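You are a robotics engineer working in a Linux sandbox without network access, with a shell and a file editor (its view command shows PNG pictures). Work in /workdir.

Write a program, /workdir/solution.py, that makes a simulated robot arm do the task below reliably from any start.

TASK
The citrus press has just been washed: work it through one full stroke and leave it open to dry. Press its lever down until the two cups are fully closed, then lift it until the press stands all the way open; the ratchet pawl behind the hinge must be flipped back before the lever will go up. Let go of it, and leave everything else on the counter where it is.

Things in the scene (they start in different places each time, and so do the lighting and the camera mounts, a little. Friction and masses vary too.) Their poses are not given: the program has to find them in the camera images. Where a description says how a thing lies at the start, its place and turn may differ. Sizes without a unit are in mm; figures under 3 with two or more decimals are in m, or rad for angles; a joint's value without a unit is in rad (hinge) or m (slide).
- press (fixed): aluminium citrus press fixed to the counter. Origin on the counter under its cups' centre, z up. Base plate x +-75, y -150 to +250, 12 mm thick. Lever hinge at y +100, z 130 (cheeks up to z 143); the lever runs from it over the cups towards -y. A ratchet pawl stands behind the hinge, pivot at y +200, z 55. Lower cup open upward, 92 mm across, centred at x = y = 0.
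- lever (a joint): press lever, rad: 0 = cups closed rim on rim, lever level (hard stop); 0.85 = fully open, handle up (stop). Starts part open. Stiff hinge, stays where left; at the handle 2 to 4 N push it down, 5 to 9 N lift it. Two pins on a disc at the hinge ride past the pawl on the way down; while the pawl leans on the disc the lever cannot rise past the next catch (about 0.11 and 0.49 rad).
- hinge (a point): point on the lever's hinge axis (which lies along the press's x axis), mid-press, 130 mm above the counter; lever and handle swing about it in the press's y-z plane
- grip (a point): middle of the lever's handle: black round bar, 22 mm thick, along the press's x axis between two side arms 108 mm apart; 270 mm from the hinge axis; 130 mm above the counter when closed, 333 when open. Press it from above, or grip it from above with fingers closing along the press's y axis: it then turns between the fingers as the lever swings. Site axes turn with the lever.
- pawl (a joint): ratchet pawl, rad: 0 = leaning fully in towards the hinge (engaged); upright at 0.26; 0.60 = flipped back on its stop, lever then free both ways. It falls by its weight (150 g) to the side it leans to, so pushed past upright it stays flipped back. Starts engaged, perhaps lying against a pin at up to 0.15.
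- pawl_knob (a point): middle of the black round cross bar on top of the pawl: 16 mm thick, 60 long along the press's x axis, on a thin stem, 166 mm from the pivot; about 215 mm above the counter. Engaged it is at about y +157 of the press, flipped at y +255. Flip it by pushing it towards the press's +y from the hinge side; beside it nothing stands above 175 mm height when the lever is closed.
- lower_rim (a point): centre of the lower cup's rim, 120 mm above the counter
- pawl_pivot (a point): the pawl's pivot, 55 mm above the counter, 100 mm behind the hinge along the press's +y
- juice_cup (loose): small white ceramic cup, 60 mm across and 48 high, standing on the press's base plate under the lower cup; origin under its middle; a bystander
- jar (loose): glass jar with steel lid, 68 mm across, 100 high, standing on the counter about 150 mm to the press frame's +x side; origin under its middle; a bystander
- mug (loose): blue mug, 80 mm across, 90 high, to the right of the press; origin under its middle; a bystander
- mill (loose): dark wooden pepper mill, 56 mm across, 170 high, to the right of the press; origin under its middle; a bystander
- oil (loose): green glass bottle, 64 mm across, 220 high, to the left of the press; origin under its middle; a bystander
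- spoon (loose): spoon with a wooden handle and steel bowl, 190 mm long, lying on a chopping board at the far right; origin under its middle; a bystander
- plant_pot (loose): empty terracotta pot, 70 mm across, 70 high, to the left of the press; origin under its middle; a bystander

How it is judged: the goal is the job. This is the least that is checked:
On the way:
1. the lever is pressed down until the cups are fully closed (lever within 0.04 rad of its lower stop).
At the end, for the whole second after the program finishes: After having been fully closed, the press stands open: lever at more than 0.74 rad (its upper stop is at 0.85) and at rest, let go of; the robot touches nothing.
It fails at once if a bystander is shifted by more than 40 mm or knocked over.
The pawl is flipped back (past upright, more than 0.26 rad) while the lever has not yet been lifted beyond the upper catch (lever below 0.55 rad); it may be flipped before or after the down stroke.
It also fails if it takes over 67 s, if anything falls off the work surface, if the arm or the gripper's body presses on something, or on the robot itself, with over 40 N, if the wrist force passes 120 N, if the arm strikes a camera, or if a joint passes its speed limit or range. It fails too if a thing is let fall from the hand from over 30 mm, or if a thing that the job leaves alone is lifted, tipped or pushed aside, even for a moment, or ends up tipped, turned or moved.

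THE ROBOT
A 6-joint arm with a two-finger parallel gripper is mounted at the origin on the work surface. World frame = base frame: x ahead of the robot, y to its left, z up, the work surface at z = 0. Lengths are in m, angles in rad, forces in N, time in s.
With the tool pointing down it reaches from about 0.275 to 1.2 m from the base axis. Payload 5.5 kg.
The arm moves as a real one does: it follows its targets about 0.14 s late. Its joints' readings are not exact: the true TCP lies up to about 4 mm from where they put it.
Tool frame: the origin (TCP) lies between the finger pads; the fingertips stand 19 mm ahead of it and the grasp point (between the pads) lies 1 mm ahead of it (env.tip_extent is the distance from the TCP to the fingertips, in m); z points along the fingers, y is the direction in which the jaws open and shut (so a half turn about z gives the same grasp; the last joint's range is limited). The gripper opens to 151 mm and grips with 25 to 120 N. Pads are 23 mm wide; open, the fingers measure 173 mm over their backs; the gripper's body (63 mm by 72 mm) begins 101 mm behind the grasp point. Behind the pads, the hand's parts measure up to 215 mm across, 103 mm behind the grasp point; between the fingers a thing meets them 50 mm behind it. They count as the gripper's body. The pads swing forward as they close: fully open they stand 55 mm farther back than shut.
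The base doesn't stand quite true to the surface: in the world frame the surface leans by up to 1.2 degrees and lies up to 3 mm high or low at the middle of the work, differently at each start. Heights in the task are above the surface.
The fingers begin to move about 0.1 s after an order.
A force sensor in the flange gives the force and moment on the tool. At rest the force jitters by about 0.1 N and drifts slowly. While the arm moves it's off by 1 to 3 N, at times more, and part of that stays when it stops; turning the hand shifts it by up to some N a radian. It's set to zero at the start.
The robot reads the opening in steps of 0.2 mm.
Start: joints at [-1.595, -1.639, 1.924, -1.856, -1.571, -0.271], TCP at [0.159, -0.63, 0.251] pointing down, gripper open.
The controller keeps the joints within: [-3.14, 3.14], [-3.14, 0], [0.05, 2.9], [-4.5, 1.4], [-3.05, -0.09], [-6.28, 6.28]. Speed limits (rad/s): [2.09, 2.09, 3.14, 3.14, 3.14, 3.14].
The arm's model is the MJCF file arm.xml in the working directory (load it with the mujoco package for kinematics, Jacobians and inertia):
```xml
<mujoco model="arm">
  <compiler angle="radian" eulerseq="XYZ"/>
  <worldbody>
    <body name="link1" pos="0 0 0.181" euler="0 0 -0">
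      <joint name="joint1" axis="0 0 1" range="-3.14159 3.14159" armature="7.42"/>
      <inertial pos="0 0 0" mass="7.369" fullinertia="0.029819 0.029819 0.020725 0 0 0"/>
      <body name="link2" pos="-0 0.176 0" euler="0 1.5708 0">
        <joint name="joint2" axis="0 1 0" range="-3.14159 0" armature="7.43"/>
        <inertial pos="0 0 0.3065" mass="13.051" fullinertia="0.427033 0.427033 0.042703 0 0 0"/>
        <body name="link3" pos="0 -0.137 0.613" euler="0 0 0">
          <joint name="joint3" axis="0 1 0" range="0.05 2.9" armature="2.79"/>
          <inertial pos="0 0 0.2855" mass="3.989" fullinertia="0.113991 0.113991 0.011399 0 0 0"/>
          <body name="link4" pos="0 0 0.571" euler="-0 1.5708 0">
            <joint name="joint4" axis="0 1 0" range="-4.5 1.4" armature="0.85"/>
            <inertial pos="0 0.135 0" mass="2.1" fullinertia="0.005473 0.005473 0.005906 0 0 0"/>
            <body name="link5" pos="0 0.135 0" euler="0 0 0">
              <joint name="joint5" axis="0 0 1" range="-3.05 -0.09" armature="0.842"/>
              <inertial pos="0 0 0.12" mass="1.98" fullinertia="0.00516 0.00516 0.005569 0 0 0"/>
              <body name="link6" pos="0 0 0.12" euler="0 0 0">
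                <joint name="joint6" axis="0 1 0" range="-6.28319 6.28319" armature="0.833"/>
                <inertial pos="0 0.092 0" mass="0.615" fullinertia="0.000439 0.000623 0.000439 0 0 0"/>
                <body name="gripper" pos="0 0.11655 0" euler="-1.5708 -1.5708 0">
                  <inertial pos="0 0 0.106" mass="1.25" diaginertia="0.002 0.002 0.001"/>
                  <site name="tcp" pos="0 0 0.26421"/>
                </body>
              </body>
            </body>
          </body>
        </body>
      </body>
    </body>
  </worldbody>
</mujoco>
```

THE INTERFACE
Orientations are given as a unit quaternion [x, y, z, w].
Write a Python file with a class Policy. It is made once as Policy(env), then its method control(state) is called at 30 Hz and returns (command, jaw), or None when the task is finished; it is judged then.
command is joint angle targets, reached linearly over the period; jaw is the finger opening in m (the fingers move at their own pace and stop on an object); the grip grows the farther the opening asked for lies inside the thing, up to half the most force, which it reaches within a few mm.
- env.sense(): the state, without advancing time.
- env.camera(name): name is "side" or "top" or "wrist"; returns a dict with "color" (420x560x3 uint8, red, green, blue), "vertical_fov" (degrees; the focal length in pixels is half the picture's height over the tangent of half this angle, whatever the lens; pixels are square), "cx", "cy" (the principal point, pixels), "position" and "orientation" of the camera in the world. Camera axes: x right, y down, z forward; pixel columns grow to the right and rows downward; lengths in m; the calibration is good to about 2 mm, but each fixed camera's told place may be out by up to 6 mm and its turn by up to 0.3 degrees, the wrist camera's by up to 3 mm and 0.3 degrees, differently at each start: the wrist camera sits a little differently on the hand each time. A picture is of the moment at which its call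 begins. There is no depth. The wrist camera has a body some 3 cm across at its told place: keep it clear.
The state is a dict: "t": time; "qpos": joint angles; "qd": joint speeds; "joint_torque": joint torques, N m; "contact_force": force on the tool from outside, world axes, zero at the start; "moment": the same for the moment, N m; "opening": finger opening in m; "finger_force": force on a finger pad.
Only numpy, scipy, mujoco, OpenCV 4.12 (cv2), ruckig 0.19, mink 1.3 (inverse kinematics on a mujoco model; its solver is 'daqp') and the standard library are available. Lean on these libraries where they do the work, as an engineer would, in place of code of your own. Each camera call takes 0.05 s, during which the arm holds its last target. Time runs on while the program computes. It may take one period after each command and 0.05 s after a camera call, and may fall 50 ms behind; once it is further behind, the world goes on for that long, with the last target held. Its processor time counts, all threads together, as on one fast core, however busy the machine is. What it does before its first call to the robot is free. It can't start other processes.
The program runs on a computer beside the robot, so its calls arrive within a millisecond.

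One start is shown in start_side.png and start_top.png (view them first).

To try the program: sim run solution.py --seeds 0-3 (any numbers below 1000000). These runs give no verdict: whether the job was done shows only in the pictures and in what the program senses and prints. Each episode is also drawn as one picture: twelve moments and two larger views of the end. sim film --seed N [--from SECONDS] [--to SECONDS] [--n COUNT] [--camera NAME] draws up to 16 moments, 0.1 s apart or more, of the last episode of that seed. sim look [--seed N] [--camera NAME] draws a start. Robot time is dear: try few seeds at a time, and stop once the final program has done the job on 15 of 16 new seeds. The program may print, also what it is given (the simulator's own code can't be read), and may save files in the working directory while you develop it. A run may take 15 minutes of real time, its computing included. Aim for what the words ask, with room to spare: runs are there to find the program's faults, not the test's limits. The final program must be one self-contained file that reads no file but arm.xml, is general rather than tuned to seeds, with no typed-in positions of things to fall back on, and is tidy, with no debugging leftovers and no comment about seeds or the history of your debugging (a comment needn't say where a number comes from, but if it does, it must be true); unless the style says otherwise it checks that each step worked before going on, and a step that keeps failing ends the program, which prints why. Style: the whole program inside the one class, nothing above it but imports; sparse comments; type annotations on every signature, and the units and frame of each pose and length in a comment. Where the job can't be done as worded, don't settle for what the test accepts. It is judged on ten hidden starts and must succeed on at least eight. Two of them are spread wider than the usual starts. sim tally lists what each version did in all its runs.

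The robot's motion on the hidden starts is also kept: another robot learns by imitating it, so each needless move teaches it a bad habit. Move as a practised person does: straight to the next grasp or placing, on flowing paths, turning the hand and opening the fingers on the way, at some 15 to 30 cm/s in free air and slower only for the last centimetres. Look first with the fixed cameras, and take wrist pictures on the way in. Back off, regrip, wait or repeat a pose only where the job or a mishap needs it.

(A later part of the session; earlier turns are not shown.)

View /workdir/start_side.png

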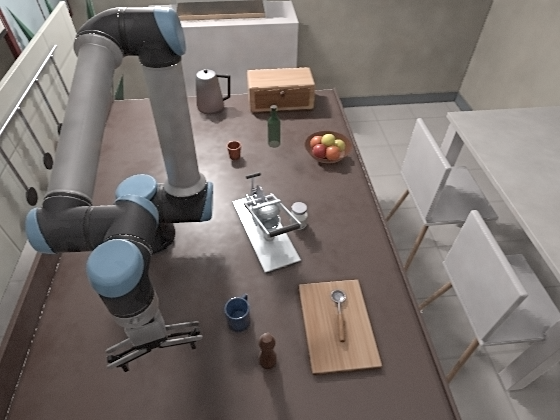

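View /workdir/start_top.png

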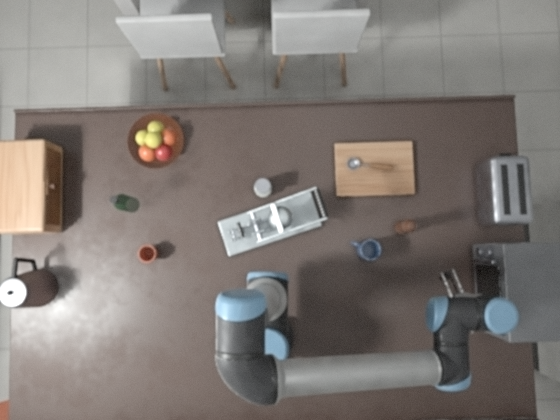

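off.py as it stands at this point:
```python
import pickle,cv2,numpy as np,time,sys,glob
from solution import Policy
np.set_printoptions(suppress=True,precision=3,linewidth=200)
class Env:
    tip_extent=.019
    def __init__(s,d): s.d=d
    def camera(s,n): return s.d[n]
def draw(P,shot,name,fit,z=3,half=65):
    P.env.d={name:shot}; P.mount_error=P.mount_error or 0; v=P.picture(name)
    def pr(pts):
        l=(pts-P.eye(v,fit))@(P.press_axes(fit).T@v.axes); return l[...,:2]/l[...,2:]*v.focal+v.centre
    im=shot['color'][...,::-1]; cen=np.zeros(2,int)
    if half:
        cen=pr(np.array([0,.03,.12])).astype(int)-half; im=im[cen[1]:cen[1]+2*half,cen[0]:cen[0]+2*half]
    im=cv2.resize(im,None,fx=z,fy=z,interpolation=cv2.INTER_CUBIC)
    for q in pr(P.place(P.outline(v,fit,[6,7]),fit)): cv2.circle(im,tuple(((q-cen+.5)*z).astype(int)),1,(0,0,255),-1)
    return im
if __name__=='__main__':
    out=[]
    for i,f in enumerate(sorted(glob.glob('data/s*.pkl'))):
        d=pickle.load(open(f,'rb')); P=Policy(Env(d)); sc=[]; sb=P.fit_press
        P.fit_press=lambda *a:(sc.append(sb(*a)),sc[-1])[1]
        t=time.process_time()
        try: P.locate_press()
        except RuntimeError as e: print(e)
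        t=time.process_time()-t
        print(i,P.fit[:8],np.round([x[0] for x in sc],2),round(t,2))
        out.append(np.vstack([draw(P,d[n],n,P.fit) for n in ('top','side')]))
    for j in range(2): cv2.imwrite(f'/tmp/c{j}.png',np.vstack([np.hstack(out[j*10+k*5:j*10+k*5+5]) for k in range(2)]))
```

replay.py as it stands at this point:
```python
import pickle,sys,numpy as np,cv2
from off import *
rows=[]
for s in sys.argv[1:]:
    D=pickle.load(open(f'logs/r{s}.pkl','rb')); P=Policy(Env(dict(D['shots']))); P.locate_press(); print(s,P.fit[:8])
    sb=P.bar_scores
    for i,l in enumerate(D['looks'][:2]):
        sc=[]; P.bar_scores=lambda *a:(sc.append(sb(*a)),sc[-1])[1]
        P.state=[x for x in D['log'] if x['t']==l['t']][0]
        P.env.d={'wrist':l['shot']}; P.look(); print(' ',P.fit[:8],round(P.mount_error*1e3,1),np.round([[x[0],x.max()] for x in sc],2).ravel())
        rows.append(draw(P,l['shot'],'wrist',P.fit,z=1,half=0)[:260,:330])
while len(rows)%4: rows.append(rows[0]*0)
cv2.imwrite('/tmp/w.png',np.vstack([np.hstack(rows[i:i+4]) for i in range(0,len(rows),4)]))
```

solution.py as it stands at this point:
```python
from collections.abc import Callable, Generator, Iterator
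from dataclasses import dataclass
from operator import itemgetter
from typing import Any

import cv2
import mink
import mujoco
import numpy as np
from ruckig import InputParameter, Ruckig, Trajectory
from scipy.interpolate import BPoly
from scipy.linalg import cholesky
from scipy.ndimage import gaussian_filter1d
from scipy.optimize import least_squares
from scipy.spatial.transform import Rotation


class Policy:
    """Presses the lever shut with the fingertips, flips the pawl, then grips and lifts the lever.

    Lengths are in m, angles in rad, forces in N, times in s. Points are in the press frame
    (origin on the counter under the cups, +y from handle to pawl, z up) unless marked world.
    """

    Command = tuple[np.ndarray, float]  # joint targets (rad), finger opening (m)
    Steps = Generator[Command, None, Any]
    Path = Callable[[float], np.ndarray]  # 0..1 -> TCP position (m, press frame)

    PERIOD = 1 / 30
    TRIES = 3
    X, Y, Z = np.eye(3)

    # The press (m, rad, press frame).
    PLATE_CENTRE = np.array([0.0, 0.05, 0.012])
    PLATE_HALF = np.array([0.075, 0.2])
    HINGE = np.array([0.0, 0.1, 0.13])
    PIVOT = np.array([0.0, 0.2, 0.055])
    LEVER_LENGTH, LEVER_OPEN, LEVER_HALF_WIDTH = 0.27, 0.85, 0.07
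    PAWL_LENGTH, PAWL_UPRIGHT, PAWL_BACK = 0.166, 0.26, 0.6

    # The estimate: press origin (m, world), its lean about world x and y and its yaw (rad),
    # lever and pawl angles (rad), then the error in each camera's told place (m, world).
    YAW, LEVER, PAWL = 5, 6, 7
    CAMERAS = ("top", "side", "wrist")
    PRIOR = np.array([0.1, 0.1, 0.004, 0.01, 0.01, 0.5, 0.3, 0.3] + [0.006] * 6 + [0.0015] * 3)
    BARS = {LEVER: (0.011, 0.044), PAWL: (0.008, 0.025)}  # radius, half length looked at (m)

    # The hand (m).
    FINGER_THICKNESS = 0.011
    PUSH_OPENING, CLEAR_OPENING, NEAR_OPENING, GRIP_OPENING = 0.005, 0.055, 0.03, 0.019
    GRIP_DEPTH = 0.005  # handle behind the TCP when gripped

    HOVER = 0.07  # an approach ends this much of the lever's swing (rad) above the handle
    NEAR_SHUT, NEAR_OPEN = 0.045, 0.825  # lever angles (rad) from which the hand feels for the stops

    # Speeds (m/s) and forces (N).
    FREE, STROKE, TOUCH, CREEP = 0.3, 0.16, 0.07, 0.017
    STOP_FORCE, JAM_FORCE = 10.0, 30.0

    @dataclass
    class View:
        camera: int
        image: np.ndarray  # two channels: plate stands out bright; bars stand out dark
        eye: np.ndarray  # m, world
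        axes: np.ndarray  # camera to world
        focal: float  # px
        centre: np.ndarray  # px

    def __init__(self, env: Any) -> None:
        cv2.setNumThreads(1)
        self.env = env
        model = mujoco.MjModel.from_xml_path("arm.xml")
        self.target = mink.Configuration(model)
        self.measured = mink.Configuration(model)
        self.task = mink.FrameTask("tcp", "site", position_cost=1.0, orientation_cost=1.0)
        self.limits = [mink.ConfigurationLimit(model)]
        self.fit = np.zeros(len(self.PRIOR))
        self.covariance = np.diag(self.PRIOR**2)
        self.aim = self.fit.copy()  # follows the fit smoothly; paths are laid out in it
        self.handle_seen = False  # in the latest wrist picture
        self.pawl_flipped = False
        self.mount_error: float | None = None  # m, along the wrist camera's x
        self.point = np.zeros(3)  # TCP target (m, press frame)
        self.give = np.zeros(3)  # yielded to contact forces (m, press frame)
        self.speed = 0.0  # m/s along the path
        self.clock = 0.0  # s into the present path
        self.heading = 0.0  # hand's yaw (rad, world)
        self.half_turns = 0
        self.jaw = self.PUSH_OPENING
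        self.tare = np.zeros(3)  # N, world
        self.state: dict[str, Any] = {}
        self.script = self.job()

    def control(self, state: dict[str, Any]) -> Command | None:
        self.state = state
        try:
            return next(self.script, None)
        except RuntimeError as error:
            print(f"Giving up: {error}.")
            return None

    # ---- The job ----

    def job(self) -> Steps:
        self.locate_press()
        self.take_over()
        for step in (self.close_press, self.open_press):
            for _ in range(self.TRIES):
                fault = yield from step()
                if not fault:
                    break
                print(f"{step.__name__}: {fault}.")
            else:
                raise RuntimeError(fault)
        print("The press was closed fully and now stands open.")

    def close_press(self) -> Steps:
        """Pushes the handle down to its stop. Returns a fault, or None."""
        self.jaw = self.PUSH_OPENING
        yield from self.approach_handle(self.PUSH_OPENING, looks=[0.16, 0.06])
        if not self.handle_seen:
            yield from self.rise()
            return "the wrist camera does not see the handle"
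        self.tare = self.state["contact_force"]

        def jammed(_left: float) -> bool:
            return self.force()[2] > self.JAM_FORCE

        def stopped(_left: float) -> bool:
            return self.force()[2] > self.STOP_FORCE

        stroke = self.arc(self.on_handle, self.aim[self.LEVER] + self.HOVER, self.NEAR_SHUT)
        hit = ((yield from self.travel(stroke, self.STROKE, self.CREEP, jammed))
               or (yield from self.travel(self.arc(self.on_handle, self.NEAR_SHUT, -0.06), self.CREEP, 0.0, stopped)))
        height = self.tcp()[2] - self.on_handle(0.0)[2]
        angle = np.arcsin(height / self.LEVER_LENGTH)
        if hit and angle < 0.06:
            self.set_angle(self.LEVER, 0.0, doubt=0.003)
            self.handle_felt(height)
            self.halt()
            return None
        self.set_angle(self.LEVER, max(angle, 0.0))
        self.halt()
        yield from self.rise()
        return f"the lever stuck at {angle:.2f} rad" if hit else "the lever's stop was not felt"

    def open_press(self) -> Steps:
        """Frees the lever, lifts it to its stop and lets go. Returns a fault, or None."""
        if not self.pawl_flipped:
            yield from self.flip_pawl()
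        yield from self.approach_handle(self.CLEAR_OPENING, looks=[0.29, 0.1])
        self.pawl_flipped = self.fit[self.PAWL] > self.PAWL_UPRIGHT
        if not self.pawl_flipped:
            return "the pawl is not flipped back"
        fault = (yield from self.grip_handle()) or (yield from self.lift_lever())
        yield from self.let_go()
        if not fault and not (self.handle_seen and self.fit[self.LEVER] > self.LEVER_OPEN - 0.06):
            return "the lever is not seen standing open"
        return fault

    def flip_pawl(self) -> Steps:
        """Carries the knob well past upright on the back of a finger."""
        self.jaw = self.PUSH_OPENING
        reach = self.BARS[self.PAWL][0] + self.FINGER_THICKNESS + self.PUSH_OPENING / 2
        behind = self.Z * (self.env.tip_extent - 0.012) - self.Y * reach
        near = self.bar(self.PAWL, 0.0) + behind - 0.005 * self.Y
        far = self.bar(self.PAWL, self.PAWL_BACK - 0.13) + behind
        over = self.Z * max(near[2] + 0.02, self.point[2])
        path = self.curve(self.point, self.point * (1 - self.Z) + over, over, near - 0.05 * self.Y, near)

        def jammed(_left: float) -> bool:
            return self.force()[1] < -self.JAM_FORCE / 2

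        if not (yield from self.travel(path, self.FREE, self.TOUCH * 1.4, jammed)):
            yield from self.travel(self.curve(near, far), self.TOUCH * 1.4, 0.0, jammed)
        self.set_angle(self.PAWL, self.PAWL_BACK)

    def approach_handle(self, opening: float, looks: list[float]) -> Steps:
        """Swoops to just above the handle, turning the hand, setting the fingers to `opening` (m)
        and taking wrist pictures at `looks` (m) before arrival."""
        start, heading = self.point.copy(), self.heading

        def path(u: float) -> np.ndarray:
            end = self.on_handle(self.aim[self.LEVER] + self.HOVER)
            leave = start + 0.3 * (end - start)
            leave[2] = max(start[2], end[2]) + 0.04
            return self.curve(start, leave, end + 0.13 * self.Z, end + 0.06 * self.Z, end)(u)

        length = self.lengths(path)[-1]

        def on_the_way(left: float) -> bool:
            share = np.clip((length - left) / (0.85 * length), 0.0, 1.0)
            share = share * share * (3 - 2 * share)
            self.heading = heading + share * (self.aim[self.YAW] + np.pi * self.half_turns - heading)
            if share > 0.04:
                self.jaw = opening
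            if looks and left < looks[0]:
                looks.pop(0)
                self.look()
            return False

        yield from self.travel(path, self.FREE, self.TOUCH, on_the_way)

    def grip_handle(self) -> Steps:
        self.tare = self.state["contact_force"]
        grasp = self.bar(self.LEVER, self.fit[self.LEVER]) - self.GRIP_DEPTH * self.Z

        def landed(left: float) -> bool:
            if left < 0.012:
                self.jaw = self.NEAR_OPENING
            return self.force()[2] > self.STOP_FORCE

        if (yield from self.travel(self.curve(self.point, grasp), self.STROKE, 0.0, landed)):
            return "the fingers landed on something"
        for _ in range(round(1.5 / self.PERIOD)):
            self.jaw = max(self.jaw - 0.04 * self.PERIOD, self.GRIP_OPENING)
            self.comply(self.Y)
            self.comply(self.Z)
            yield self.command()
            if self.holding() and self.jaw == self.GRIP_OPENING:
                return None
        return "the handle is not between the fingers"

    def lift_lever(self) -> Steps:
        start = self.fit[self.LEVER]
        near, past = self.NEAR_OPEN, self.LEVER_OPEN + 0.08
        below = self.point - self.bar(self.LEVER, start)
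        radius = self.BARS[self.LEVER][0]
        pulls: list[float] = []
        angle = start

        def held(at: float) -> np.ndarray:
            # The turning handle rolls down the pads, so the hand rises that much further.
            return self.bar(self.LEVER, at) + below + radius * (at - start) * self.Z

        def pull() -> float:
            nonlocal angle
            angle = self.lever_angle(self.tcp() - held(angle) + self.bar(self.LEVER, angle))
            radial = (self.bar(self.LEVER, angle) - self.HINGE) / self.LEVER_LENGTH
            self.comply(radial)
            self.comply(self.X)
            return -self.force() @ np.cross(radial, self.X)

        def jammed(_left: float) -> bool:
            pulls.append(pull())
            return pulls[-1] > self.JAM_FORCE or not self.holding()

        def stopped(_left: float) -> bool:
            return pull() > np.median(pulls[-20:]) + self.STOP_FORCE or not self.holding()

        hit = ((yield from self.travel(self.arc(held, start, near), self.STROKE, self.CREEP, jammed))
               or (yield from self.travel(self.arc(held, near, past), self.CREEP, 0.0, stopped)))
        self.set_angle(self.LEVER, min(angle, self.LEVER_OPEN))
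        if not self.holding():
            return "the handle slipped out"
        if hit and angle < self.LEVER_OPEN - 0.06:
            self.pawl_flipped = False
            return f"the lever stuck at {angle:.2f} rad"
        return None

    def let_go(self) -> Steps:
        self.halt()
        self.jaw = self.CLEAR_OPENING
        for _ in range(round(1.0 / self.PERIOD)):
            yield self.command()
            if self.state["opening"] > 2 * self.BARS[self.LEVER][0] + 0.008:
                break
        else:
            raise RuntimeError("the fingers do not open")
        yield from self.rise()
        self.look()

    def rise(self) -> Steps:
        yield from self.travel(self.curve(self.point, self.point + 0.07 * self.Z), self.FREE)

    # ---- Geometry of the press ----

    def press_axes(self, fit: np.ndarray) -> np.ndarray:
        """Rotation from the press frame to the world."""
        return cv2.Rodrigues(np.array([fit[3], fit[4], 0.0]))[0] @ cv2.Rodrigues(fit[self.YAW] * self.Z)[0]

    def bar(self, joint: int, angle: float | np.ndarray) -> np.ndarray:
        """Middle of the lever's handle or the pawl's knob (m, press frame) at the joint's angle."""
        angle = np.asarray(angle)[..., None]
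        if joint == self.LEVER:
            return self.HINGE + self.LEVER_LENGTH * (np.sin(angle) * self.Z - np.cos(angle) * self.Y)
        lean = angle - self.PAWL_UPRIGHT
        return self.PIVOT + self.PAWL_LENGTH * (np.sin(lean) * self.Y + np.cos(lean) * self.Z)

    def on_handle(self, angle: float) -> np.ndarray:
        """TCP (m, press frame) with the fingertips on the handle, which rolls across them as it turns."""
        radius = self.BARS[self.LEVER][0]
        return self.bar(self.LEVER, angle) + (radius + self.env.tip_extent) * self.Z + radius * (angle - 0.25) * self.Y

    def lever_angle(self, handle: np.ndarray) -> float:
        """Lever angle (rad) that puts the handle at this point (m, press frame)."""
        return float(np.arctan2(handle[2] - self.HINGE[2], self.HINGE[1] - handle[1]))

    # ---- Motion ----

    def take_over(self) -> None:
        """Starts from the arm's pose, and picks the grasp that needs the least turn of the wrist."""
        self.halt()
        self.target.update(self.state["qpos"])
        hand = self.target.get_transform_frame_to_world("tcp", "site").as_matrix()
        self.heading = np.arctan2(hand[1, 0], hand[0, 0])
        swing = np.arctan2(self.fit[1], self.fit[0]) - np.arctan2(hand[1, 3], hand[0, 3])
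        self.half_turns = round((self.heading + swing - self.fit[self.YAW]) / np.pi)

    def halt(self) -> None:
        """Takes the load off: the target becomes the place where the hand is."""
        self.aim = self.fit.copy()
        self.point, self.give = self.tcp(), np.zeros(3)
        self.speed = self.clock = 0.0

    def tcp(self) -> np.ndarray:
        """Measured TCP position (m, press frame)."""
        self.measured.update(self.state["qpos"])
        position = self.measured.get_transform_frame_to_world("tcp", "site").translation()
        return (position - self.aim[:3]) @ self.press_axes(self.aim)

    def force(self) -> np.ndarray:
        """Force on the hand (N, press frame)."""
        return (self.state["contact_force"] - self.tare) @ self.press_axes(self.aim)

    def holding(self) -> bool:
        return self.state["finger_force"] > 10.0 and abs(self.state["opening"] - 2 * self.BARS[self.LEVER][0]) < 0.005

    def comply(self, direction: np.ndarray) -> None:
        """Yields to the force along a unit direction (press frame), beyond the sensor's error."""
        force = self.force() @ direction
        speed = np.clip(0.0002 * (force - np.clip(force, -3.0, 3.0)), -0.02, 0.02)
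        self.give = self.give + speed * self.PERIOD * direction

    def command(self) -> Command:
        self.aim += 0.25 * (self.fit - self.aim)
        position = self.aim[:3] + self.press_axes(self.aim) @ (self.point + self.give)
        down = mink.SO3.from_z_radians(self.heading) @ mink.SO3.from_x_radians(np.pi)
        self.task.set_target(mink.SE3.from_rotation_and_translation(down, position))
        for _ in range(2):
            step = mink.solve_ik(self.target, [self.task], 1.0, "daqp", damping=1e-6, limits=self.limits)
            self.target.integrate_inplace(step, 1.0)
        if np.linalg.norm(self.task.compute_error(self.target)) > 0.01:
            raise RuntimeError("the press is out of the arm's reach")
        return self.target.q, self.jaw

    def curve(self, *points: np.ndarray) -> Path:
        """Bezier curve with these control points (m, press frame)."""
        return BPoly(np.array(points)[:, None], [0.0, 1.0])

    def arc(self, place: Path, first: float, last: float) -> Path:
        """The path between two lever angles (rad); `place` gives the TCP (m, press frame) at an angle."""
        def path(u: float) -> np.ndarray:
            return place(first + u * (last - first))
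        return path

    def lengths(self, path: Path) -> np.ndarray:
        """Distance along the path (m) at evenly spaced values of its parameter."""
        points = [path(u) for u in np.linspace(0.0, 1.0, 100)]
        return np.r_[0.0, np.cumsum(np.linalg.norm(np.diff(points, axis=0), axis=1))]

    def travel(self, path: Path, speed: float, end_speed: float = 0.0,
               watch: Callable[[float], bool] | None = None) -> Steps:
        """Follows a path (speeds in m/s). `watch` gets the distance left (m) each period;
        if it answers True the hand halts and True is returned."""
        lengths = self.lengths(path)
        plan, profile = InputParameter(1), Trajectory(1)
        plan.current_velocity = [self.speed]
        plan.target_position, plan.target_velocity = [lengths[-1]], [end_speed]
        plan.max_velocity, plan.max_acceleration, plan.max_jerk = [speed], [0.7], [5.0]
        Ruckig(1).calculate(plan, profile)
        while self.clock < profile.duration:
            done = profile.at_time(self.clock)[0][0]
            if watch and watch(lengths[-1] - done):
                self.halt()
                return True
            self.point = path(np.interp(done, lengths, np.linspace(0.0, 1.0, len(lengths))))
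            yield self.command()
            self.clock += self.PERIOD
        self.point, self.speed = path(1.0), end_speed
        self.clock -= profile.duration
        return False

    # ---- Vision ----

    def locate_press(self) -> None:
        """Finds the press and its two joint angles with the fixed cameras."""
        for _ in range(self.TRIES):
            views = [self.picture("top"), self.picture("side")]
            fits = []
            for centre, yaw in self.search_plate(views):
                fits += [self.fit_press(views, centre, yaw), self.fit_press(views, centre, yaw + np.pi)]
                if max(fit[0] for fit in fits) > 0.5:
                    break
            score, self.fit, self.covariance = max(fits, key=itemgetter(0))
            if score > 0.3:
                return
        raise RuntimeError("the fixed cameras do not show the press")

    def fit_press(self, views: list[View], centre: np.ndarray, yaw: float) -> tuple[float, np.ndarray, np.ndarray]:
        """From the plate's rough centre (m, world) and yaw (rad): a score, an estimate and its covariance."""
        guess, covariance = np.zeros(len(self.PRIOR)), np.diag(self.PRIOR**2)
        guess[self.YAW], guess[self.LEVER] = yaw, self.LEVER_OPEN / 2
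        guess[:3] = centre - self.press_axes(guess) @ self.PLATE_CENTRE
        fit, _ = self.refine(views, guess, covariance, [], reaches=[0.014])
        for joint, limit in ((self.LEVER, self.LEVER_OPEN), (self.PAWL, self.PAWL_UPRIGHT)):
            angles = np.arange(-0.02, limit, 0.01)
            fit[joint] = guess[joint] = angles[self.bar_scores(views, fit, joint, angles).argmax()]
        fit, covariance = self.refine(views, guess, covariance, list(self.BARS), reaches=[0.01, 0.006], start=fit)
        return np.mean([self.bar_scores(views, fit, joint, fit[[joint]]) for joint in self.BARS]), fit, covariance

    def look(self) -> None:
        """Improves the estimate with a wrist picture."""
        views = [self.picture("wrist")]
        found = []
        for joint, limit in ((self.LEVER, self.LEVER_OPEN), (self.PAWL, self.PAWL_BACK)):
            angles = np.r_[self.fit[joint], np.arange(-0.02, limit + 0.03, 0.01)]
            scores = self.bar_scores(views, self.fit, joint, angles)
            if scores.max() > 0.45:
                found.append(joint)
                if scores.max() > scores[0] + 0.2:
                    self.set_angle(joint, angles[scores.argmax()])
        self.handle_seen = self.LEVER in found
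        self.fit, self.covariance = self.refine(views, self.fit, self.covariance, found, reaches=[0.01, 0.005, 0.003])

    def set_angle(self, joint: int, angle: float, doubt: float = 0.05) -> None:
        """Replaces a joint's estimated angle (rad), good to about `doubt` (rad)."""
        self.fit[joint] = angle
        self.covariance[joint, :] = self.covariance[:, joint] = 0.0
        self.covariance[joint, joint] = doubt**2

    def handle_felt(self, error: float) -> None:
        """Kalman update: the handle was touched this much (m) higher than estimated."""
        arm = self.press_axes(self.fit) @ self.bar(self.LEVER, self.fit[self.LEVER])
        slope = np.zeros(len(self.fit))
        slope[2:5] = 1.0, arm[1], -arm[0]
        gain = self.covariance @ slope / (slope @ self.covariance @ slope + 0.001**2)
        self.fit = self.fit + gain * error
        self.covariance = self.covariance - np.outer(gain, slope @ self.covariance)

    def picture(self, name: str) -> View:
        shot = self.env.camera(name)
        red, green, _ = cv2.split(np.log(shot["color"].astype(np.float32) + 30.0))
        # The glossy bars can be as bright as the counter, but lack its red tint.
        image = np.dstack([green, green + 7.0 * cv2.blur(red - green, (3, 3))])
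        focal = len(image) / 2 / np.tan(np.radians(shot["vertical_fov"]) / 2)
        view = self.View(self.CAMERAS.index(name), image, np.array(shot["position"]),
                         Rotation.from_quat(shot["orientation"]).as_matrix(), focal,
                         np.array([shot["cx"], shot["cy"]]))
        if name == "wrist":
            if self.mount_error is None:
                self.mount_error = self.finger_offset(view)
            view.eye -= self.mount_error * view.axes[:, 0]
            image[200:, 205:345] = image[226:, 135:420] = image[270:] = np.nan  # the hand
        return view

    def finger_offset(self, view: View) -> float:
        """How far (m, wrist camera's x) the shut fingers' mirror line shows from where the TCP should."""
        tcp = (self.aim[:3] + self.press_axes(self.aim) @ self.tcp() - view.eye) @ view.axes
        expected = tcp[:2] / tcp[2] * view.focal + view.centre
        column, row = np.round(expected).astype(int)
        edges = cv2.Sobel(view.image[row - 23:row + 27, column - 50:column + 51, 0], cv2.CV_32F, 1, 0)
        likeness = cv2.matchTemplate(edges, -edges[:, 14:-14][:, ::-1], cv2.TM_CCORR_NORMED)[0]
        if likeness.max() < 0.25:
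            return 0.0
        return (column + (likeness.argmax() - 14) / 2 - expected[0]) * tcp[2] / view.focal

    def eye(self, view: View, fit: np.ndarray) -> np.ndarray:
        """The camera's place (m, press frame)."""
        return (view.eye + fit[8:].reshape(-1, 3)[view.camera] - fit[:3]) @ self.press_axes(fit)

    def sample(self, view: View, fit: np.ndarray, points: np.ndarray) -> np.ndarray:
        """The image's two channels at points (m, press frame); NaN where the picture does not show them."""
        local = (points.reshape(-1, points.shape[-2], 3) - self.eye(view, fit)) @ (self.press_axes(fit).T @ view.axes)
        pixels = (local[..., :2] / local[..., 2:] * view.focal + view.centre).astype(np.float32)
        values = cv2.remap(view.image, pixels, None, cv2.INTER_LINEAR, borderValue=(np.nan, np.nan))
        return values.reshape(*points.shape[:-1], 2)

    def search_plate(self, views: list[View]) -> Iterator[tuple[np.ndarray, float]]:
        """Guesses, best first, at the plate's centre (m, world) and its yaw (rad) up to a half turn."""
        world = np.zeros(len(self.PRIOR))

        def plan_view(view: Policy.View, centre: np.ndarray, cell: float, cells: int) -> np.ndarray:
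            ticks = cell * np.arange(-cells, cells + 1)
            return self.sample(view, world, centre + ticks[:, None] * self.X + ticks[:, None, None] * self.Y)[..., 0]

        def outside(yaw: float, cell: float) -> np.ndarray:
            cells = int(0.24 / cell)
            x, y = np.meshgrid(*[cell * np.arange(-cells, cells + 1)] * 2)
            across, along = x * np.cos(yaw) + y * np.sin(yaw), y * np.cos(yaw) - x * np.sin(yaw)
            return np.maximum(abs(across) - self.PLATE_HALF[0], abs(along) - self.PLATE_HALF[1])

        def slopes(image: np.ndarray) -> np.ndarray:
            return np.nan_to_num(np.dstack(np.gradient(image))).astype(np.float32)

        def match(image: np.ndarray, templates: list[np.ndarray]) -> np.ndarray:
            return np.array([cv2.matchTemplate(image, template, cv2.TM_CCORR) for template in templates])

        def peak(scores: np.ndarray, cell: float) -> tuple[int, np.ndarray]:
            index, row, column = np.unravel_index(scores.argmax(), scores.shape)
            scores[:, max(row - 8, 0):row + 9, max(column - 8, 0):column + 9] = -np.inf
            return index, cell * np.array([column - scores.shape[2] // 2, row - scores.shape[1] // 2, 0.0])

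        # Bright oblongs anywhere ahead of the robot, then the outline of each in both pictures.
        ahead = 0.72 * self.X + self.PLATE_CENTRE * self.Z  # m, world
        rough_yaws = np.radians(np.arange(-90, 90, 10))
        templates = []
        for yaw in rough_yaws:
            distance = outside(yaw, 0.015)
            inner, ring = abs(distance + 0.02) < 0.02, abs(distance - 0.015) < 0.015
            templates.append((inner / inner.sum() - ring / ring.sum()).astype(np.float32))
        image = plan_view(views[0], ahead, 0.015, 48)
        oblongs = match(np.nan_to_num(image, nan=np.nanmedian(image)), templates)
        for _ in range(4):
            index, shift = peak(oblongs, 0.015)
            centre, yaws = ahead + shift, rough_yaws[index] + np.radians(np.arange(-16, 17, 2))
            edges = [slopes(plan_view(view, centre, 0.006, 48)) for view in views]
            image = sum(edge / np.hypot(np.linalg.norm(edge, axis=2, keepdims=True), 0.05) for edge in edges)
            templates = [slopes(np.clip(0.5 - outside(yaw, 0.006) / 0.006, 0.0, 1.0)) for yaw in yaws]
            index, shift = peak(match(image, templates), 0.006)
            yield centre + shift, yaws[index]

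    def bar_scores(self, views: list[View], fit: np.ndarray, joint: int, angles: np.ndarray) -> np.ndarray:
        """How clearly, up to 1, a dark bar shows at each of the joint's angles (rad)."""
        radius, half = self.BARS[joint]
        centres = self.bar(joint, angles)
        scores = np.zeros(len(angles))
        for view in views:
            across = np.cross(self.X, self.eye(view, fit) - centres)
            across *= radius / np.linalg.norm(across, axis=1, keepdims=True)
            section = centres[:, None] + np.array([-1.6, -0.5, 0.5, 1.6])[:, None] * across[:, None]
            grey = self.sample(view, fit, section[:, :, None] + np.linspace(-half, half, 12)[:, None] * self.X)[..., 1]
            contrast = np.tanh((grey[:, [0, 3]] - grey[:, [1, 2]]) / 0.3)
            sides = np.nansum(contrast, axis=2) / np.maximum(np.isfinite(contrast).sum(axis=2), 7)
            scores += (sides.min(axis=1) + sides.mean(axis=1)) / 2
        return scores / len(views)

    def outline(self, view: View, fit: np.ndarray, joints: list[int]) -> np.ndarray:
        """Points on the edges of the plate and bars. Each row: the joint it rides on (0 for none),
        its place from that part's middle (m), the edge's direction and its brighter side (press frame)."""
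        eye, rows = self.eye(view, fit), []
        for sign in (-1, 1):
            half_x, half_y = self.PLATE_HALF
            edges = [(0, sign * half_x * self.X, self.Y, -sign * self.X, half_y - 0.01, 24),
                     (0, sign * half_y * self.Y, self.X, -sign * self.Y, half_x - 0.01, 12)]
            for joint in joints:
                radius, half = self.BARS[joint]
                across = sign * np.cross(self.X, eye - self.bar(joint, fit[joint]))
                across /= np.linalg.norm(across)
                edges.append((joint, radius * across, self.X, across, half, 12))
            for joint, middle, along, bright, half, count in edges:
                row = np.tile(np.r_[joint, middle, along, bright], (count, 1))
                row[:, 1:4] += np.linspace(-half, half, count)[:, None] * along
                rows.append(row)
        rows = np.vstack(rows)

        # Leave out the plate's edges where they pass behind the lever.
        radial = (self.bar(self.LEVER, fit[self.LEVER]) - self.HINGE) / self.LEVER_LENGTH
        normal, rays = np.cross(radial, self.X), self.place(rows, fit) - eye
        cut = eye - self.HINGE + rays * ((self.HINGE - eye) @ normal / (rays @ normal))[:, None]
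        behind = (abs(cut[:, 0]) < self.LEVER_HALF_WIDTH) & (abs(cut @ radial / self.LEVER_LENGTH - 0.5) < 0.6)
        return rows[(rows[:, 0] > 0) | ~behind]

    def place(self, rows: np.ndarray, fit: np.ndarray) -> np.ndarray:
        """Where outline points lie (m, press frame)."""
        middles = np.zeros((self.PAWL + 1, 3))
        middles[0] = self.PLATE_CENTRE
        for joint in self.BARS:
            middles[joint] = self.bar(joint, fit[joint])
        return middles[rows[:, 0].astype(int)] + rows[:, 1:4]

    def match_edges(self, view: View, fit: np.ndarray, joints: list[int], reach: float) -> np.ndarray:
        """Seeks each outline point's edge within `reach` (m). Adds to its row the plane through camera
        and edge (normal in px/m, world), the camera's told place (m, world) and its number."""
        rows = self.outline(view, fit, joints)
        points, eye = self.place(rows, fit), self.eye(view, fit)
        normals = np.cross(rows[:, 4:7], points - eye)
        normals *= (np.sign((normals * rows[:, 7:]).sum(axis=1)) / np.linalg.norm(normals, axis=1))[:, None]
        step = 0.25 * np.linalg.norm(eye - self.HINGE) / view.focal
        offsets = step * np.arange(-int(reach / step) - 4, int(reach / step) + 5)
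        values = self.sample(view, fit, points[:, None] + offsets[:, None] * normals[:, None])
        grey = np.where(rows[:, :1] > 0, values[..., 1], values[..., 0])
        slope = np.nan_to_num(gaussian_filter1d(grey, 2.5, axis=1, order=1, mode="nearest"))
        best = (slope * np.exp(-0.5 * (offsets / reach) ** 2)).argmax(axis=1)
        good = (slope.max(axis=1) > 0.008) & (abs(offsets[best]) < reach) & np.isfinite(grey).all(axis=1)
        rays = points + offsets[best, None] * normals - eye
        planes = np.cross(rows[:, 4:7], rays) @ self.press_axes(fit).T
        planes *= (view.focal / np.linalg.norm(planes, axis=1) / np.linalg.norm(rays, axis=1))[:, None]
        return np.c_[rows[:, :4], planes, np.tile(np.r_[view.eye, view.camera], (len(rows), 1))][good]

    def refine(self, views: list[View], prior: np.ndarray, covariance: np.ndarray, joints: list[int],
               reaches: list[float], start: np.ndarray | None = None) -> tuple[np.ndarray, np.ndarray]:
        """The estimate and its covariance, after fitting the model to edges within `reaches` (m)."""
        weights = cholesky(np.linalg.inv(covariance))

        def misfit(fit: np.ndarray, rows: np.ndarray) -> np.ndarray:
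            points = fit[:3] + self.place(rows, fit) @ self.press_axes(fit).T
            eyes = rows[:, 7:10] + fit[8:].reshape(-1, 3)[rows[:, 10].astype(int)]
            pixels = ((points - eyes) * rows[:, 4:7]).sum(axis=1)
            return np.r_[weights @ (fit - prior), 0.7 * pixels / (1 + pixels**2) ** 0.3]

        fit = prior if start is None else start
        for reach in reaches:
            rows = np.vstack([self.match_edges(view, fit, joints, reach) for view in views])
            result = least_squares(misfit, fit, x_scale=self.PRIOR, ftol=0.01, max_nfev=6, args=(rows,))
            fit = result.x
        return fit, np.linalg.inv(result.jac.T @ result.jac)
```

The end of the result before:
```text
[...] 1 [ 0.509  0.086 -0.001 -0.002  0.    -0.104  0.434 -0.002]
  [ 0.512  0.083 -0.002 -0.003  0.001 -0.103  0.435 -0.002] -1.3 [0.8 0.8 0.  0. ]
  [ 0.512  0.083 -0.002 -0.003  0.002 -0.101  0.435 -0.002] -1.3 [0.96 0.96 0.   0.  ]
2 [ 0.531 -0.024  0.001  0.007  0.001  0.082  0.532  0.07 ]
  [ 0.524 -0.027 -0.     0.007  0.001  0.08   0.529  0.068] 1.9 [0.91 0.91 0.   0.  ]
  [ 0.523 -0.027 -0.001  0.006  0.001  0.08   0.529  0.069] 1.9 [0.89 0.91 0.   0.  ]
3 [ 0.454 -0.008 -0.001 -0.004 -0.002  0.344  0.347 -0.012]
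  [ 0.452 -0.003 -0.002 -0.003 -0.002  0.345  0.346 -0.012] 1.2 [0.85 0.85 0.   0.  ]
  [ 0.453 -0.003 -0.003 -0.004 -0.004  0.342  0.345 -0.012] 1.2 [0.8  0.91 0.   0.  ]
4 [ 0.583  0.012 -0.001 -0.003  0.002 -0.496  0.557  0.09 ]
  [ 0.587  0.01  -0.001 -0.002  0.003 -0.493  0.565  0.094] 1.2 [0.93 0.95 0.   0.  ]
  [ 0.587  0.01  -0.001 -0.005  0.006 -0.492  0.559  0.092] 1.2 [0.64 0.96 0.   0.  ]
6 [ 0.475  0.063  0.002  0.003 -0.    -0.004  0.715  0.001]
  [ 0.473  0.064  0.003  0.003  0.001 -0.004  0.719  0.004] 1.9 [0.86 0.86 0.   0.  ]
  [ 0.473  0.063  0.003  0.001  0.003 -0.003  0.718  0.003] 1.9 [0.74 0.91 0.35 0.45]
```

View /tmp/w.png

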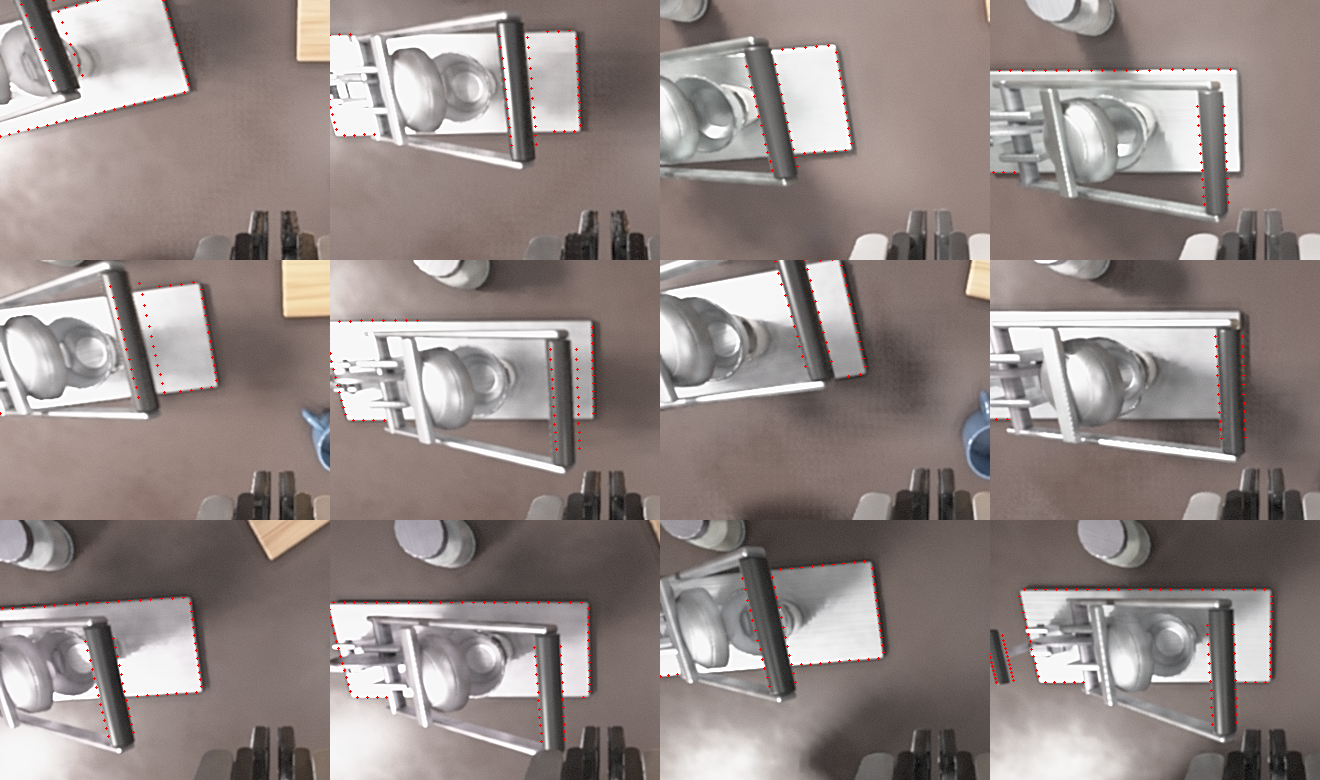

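```bash
cd /workdir; python - <<'E'
import cv2,numpy as np
a=cv2.imread('/tmp/w.png')
cv2.imwrite('/tmp/z.png',cv2.resize(np.hstack([a[260:480,70:230],a[260:480,490:620],a[0:220,470:600]]),None,fx=4,fy=4,interpolation=cv2.INTER_NEAREST))
E
```

View /tmp/z.png

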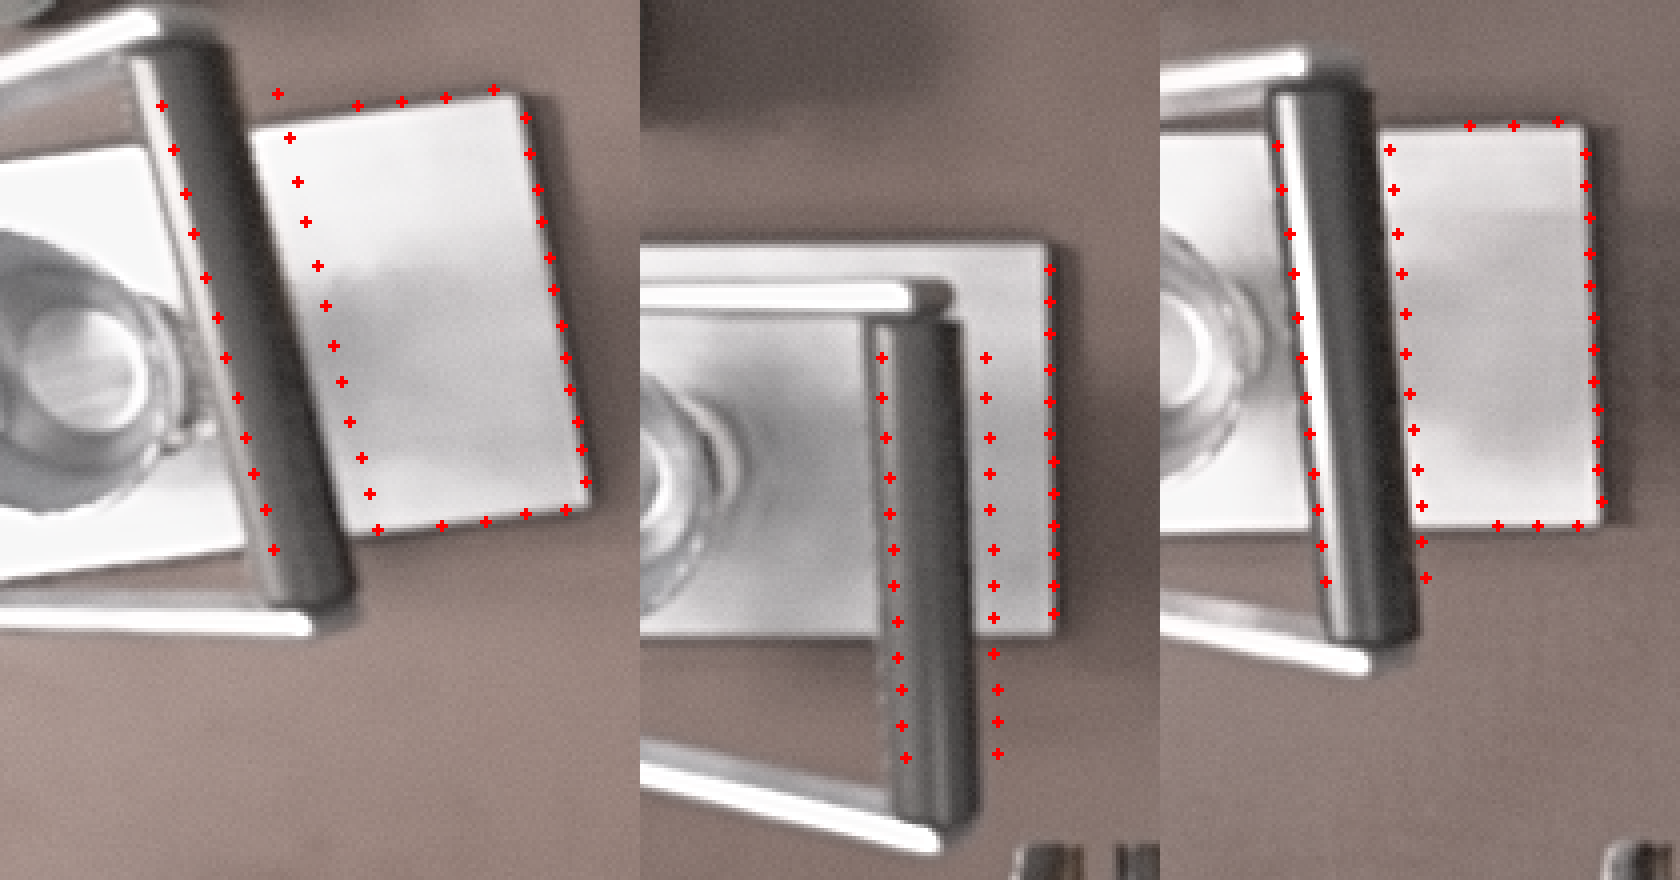

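```bash
cd /workdir; python - <<'E'
t=open('solution.py').read()
def rep(a,b):
    global t
    assert t.count(a)>=1,a
    t=t.replace(a,b)
rep('''        best = (slope * np.exp(-0.5 * (offsets / reach) ** 2)).argmax(axis=1)
''','''        favour = np.tile(np.exp(-0.5 * (offsets / reach) ** 2), (len(rows), 1))
        for joint in joints:
            # A bar's two edges are sought as a pair, so that a highlight is not taken for one.
            one, other = np.split(np.flatnonzero(rows[:, 0] == joint), 2)
            pair = gaussian_filter1d(slope[one].mean(axis=0) + slope[other].mean(axis=0)[::-1], 4.0)
            shift = offsets[(pair * favour[one[0]]).argmax()]
            favour[one] = np.exp(-0.5 * ((offsets - shift) / (8 * step)) ** 2)
            favour[other] = favour[one, ::-1]
        best = (slope * favour).argmax(axis=1)
''')
rep("good = (slope.max(axis=1) > 0.008)","good = ((slope * favour).max(axis=1) > 0.008)")
open('solution.py','w').write(t)
E
python off.py;  python replay.py 0 1 2 3 4 6; python -c "
import cv2;cv2.imwrite('/tmp/w.png',cv2.resize(cv2.imread('/tmp/w.png'),None,fx=1.5,fy=1.5))"
```

View /tmp/w.png

```text
0 [0.556 0.042 0.001 0.009 0.002 0.215 0.633 0.036] [0.71 0.25] 0.26
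1 [ 0.509  0.086 -0.002 -0.002  0.    -0.104  0.434 -0.005] [0.73 0.22] 0.29
2 [ 0.531 -0.023  0.001  0.008  0.001  0.082  0.532  0.069] [0.68 0.37] 0.24
3 [ 0.454 -0.008 -0.001 -0.004 -0.002  0.342  0.346 -0.014] [0.63 0.12] 0.23
4 [ 0.583  0.012 -0.001 -0.003  0.002 -0.496  0.559  0.09 ] [0.86 0.3 ] 0.2
5 [ 0.599  0.033  0.001  0.004 -0.     0.071  0.306 -0.003] [0.84 0.1 ] 0.21
6 [ 0.475  0.063  0.002  0.003 -0.    -0.003  0.715  0.003] [0.59 0.39] 0.2
7 [ 0.611  0.018  0.002  0.009  0.     0.036  0.411 -0.018] [0.69 0.08] 0.21
8 [ 0.515  0.126  0.    -0.001  0.001  0.557  0.66   0.027] [0.67 0.11] 0.19
9 [ 0.457  0.08  -0.    -0.001  0.     0.089  0.602  0.076] [0.83 0.26] 0.19
10 [ 0.457 -0.093  0.001  0.    -0.001 -0.422  0.502  0.083] [0.74 0.06] 0.22
11 [ 0.495  0.089 -0.001 -0.003 -0.001  0.061  0.351 -0.014] [0.54 0.1 ] 0.2
12 [ 0.513  0.074  0.     0.003 -0.001 -0.382  0.454  0.078] [0.88 0.1 ] 0.21
13 [ 0.592  0.115 -0.     0.003  0.002  0.13   0.324  0.008] [0.8  0.13] 0.23
14 [ 0.584 -0.082 -0.001 -0.003  0.    -0.156  0.565  0.083] [0.63 0.32] 0.19
15 [ 0.492  0.055 -0.     0.006 -0.002 -0.342  0.531  0.079] [0.82 0.32] 0.19
16 [ 0.642  0.059  0.    -0.004 -0.003  0.411  0.564  0.092] [0.72 0.26] 0.21
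17 [ 0.491 -0.028 -0.     0.005 -0.001 -0.042  0.373 -0.021] [0.77 0.23] 0.2
18 [ 0.58  -0.02   0.001  0.004 -0.006 -0.672  0.695 -0.008] [0.63 0.13] 0.21
19 [ 0.53   0.149  0.     0.005  0.     0.164  0.418 -0.012] [0.54 0.17] 0.19
0 [0.556 0.042 0.001 0.009 0.002 0.215 0.633 0.036]
  [0.555 0.041 0.    0.009 0.001 0.217 0.631 0.035] 1.9 [0.95 0.96 0.   0.  ]
  [ 0.554  0.042 -0.005  0.005 -0.002  0.218  0.635  0.041] 1.9 [0.97 0.97 0.   0.  ]
1 [ 0.509  0.086 -0.002 -0.002  0.    -0.104  0.434 -0.003]
  [ 0.512  0.083 -0.002 -0.003  0.001 -0.103  0.435 -0.003] -1.3 [0.79 0.8  0.   0.  ]
  [ 0.512  0.083 -0.001 -0.003  0.002 -0.101  0.435 -0.003] -1.3 [0.96 0.96 0.   0.  ]
2 [ 0.531 -0.024  0.001  0.008  0.001  0.081  0.531  0.07 ]
  [ 0.524 -0.026  0.003  0.007  0.001  0.079  0.547  0.077] 1.9 [0.92 0.92 0.   0.  ]
  [ 0.524 -0.026  0.001  0.    -0.     0.082  0.538  0.076] 1.9 [0.52 0.92 0.   0.  ]
3 [ 0.454 -0.008 -0.001 -0.005 -0.002  0.343  0.346 -0.013]
  [ 0.452 -0.003 -0.002 -0.004 -0.002  0.344  0.345 -0.013] 1.2 [0.85 0.85 0.   0.  ]
  [ 0.453 -0.003 -0.003 -0.005 -0.003  0.342  0.344 -0.013] 1.2 [0.79 0.91 0.   0.  ]
4 [ 0.583  0.012 -0.001 -0.003  0.002 -0.496  0.559  0.089]
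  [ 0.587  0.01  -0.001 -0.003  0.002 -0.493  0.565  0.093] 1.2 [0.91 0.95 0.   0.  ]
  [ 0.587  0.01  -0.001 -0.006  0.006 -0.492  0.56   0.091] 1.2 [0.63 0.96 0.   0.  ]
6 [ 0.475  0.064  0.002  0.003 -0.001 -0.003  0.715  0.002]
  [ 0.473  0.064  0.003  0.003  0.001 -0.004  0.72   0.005] 1.9 [0.86 0.86 0.   0.  ]
  [ 0.473  0.063  0.003  0.001  0.003 -0.003  0.718  0.003] 1.9 [0.74 0.91 0.35 0.45]
```

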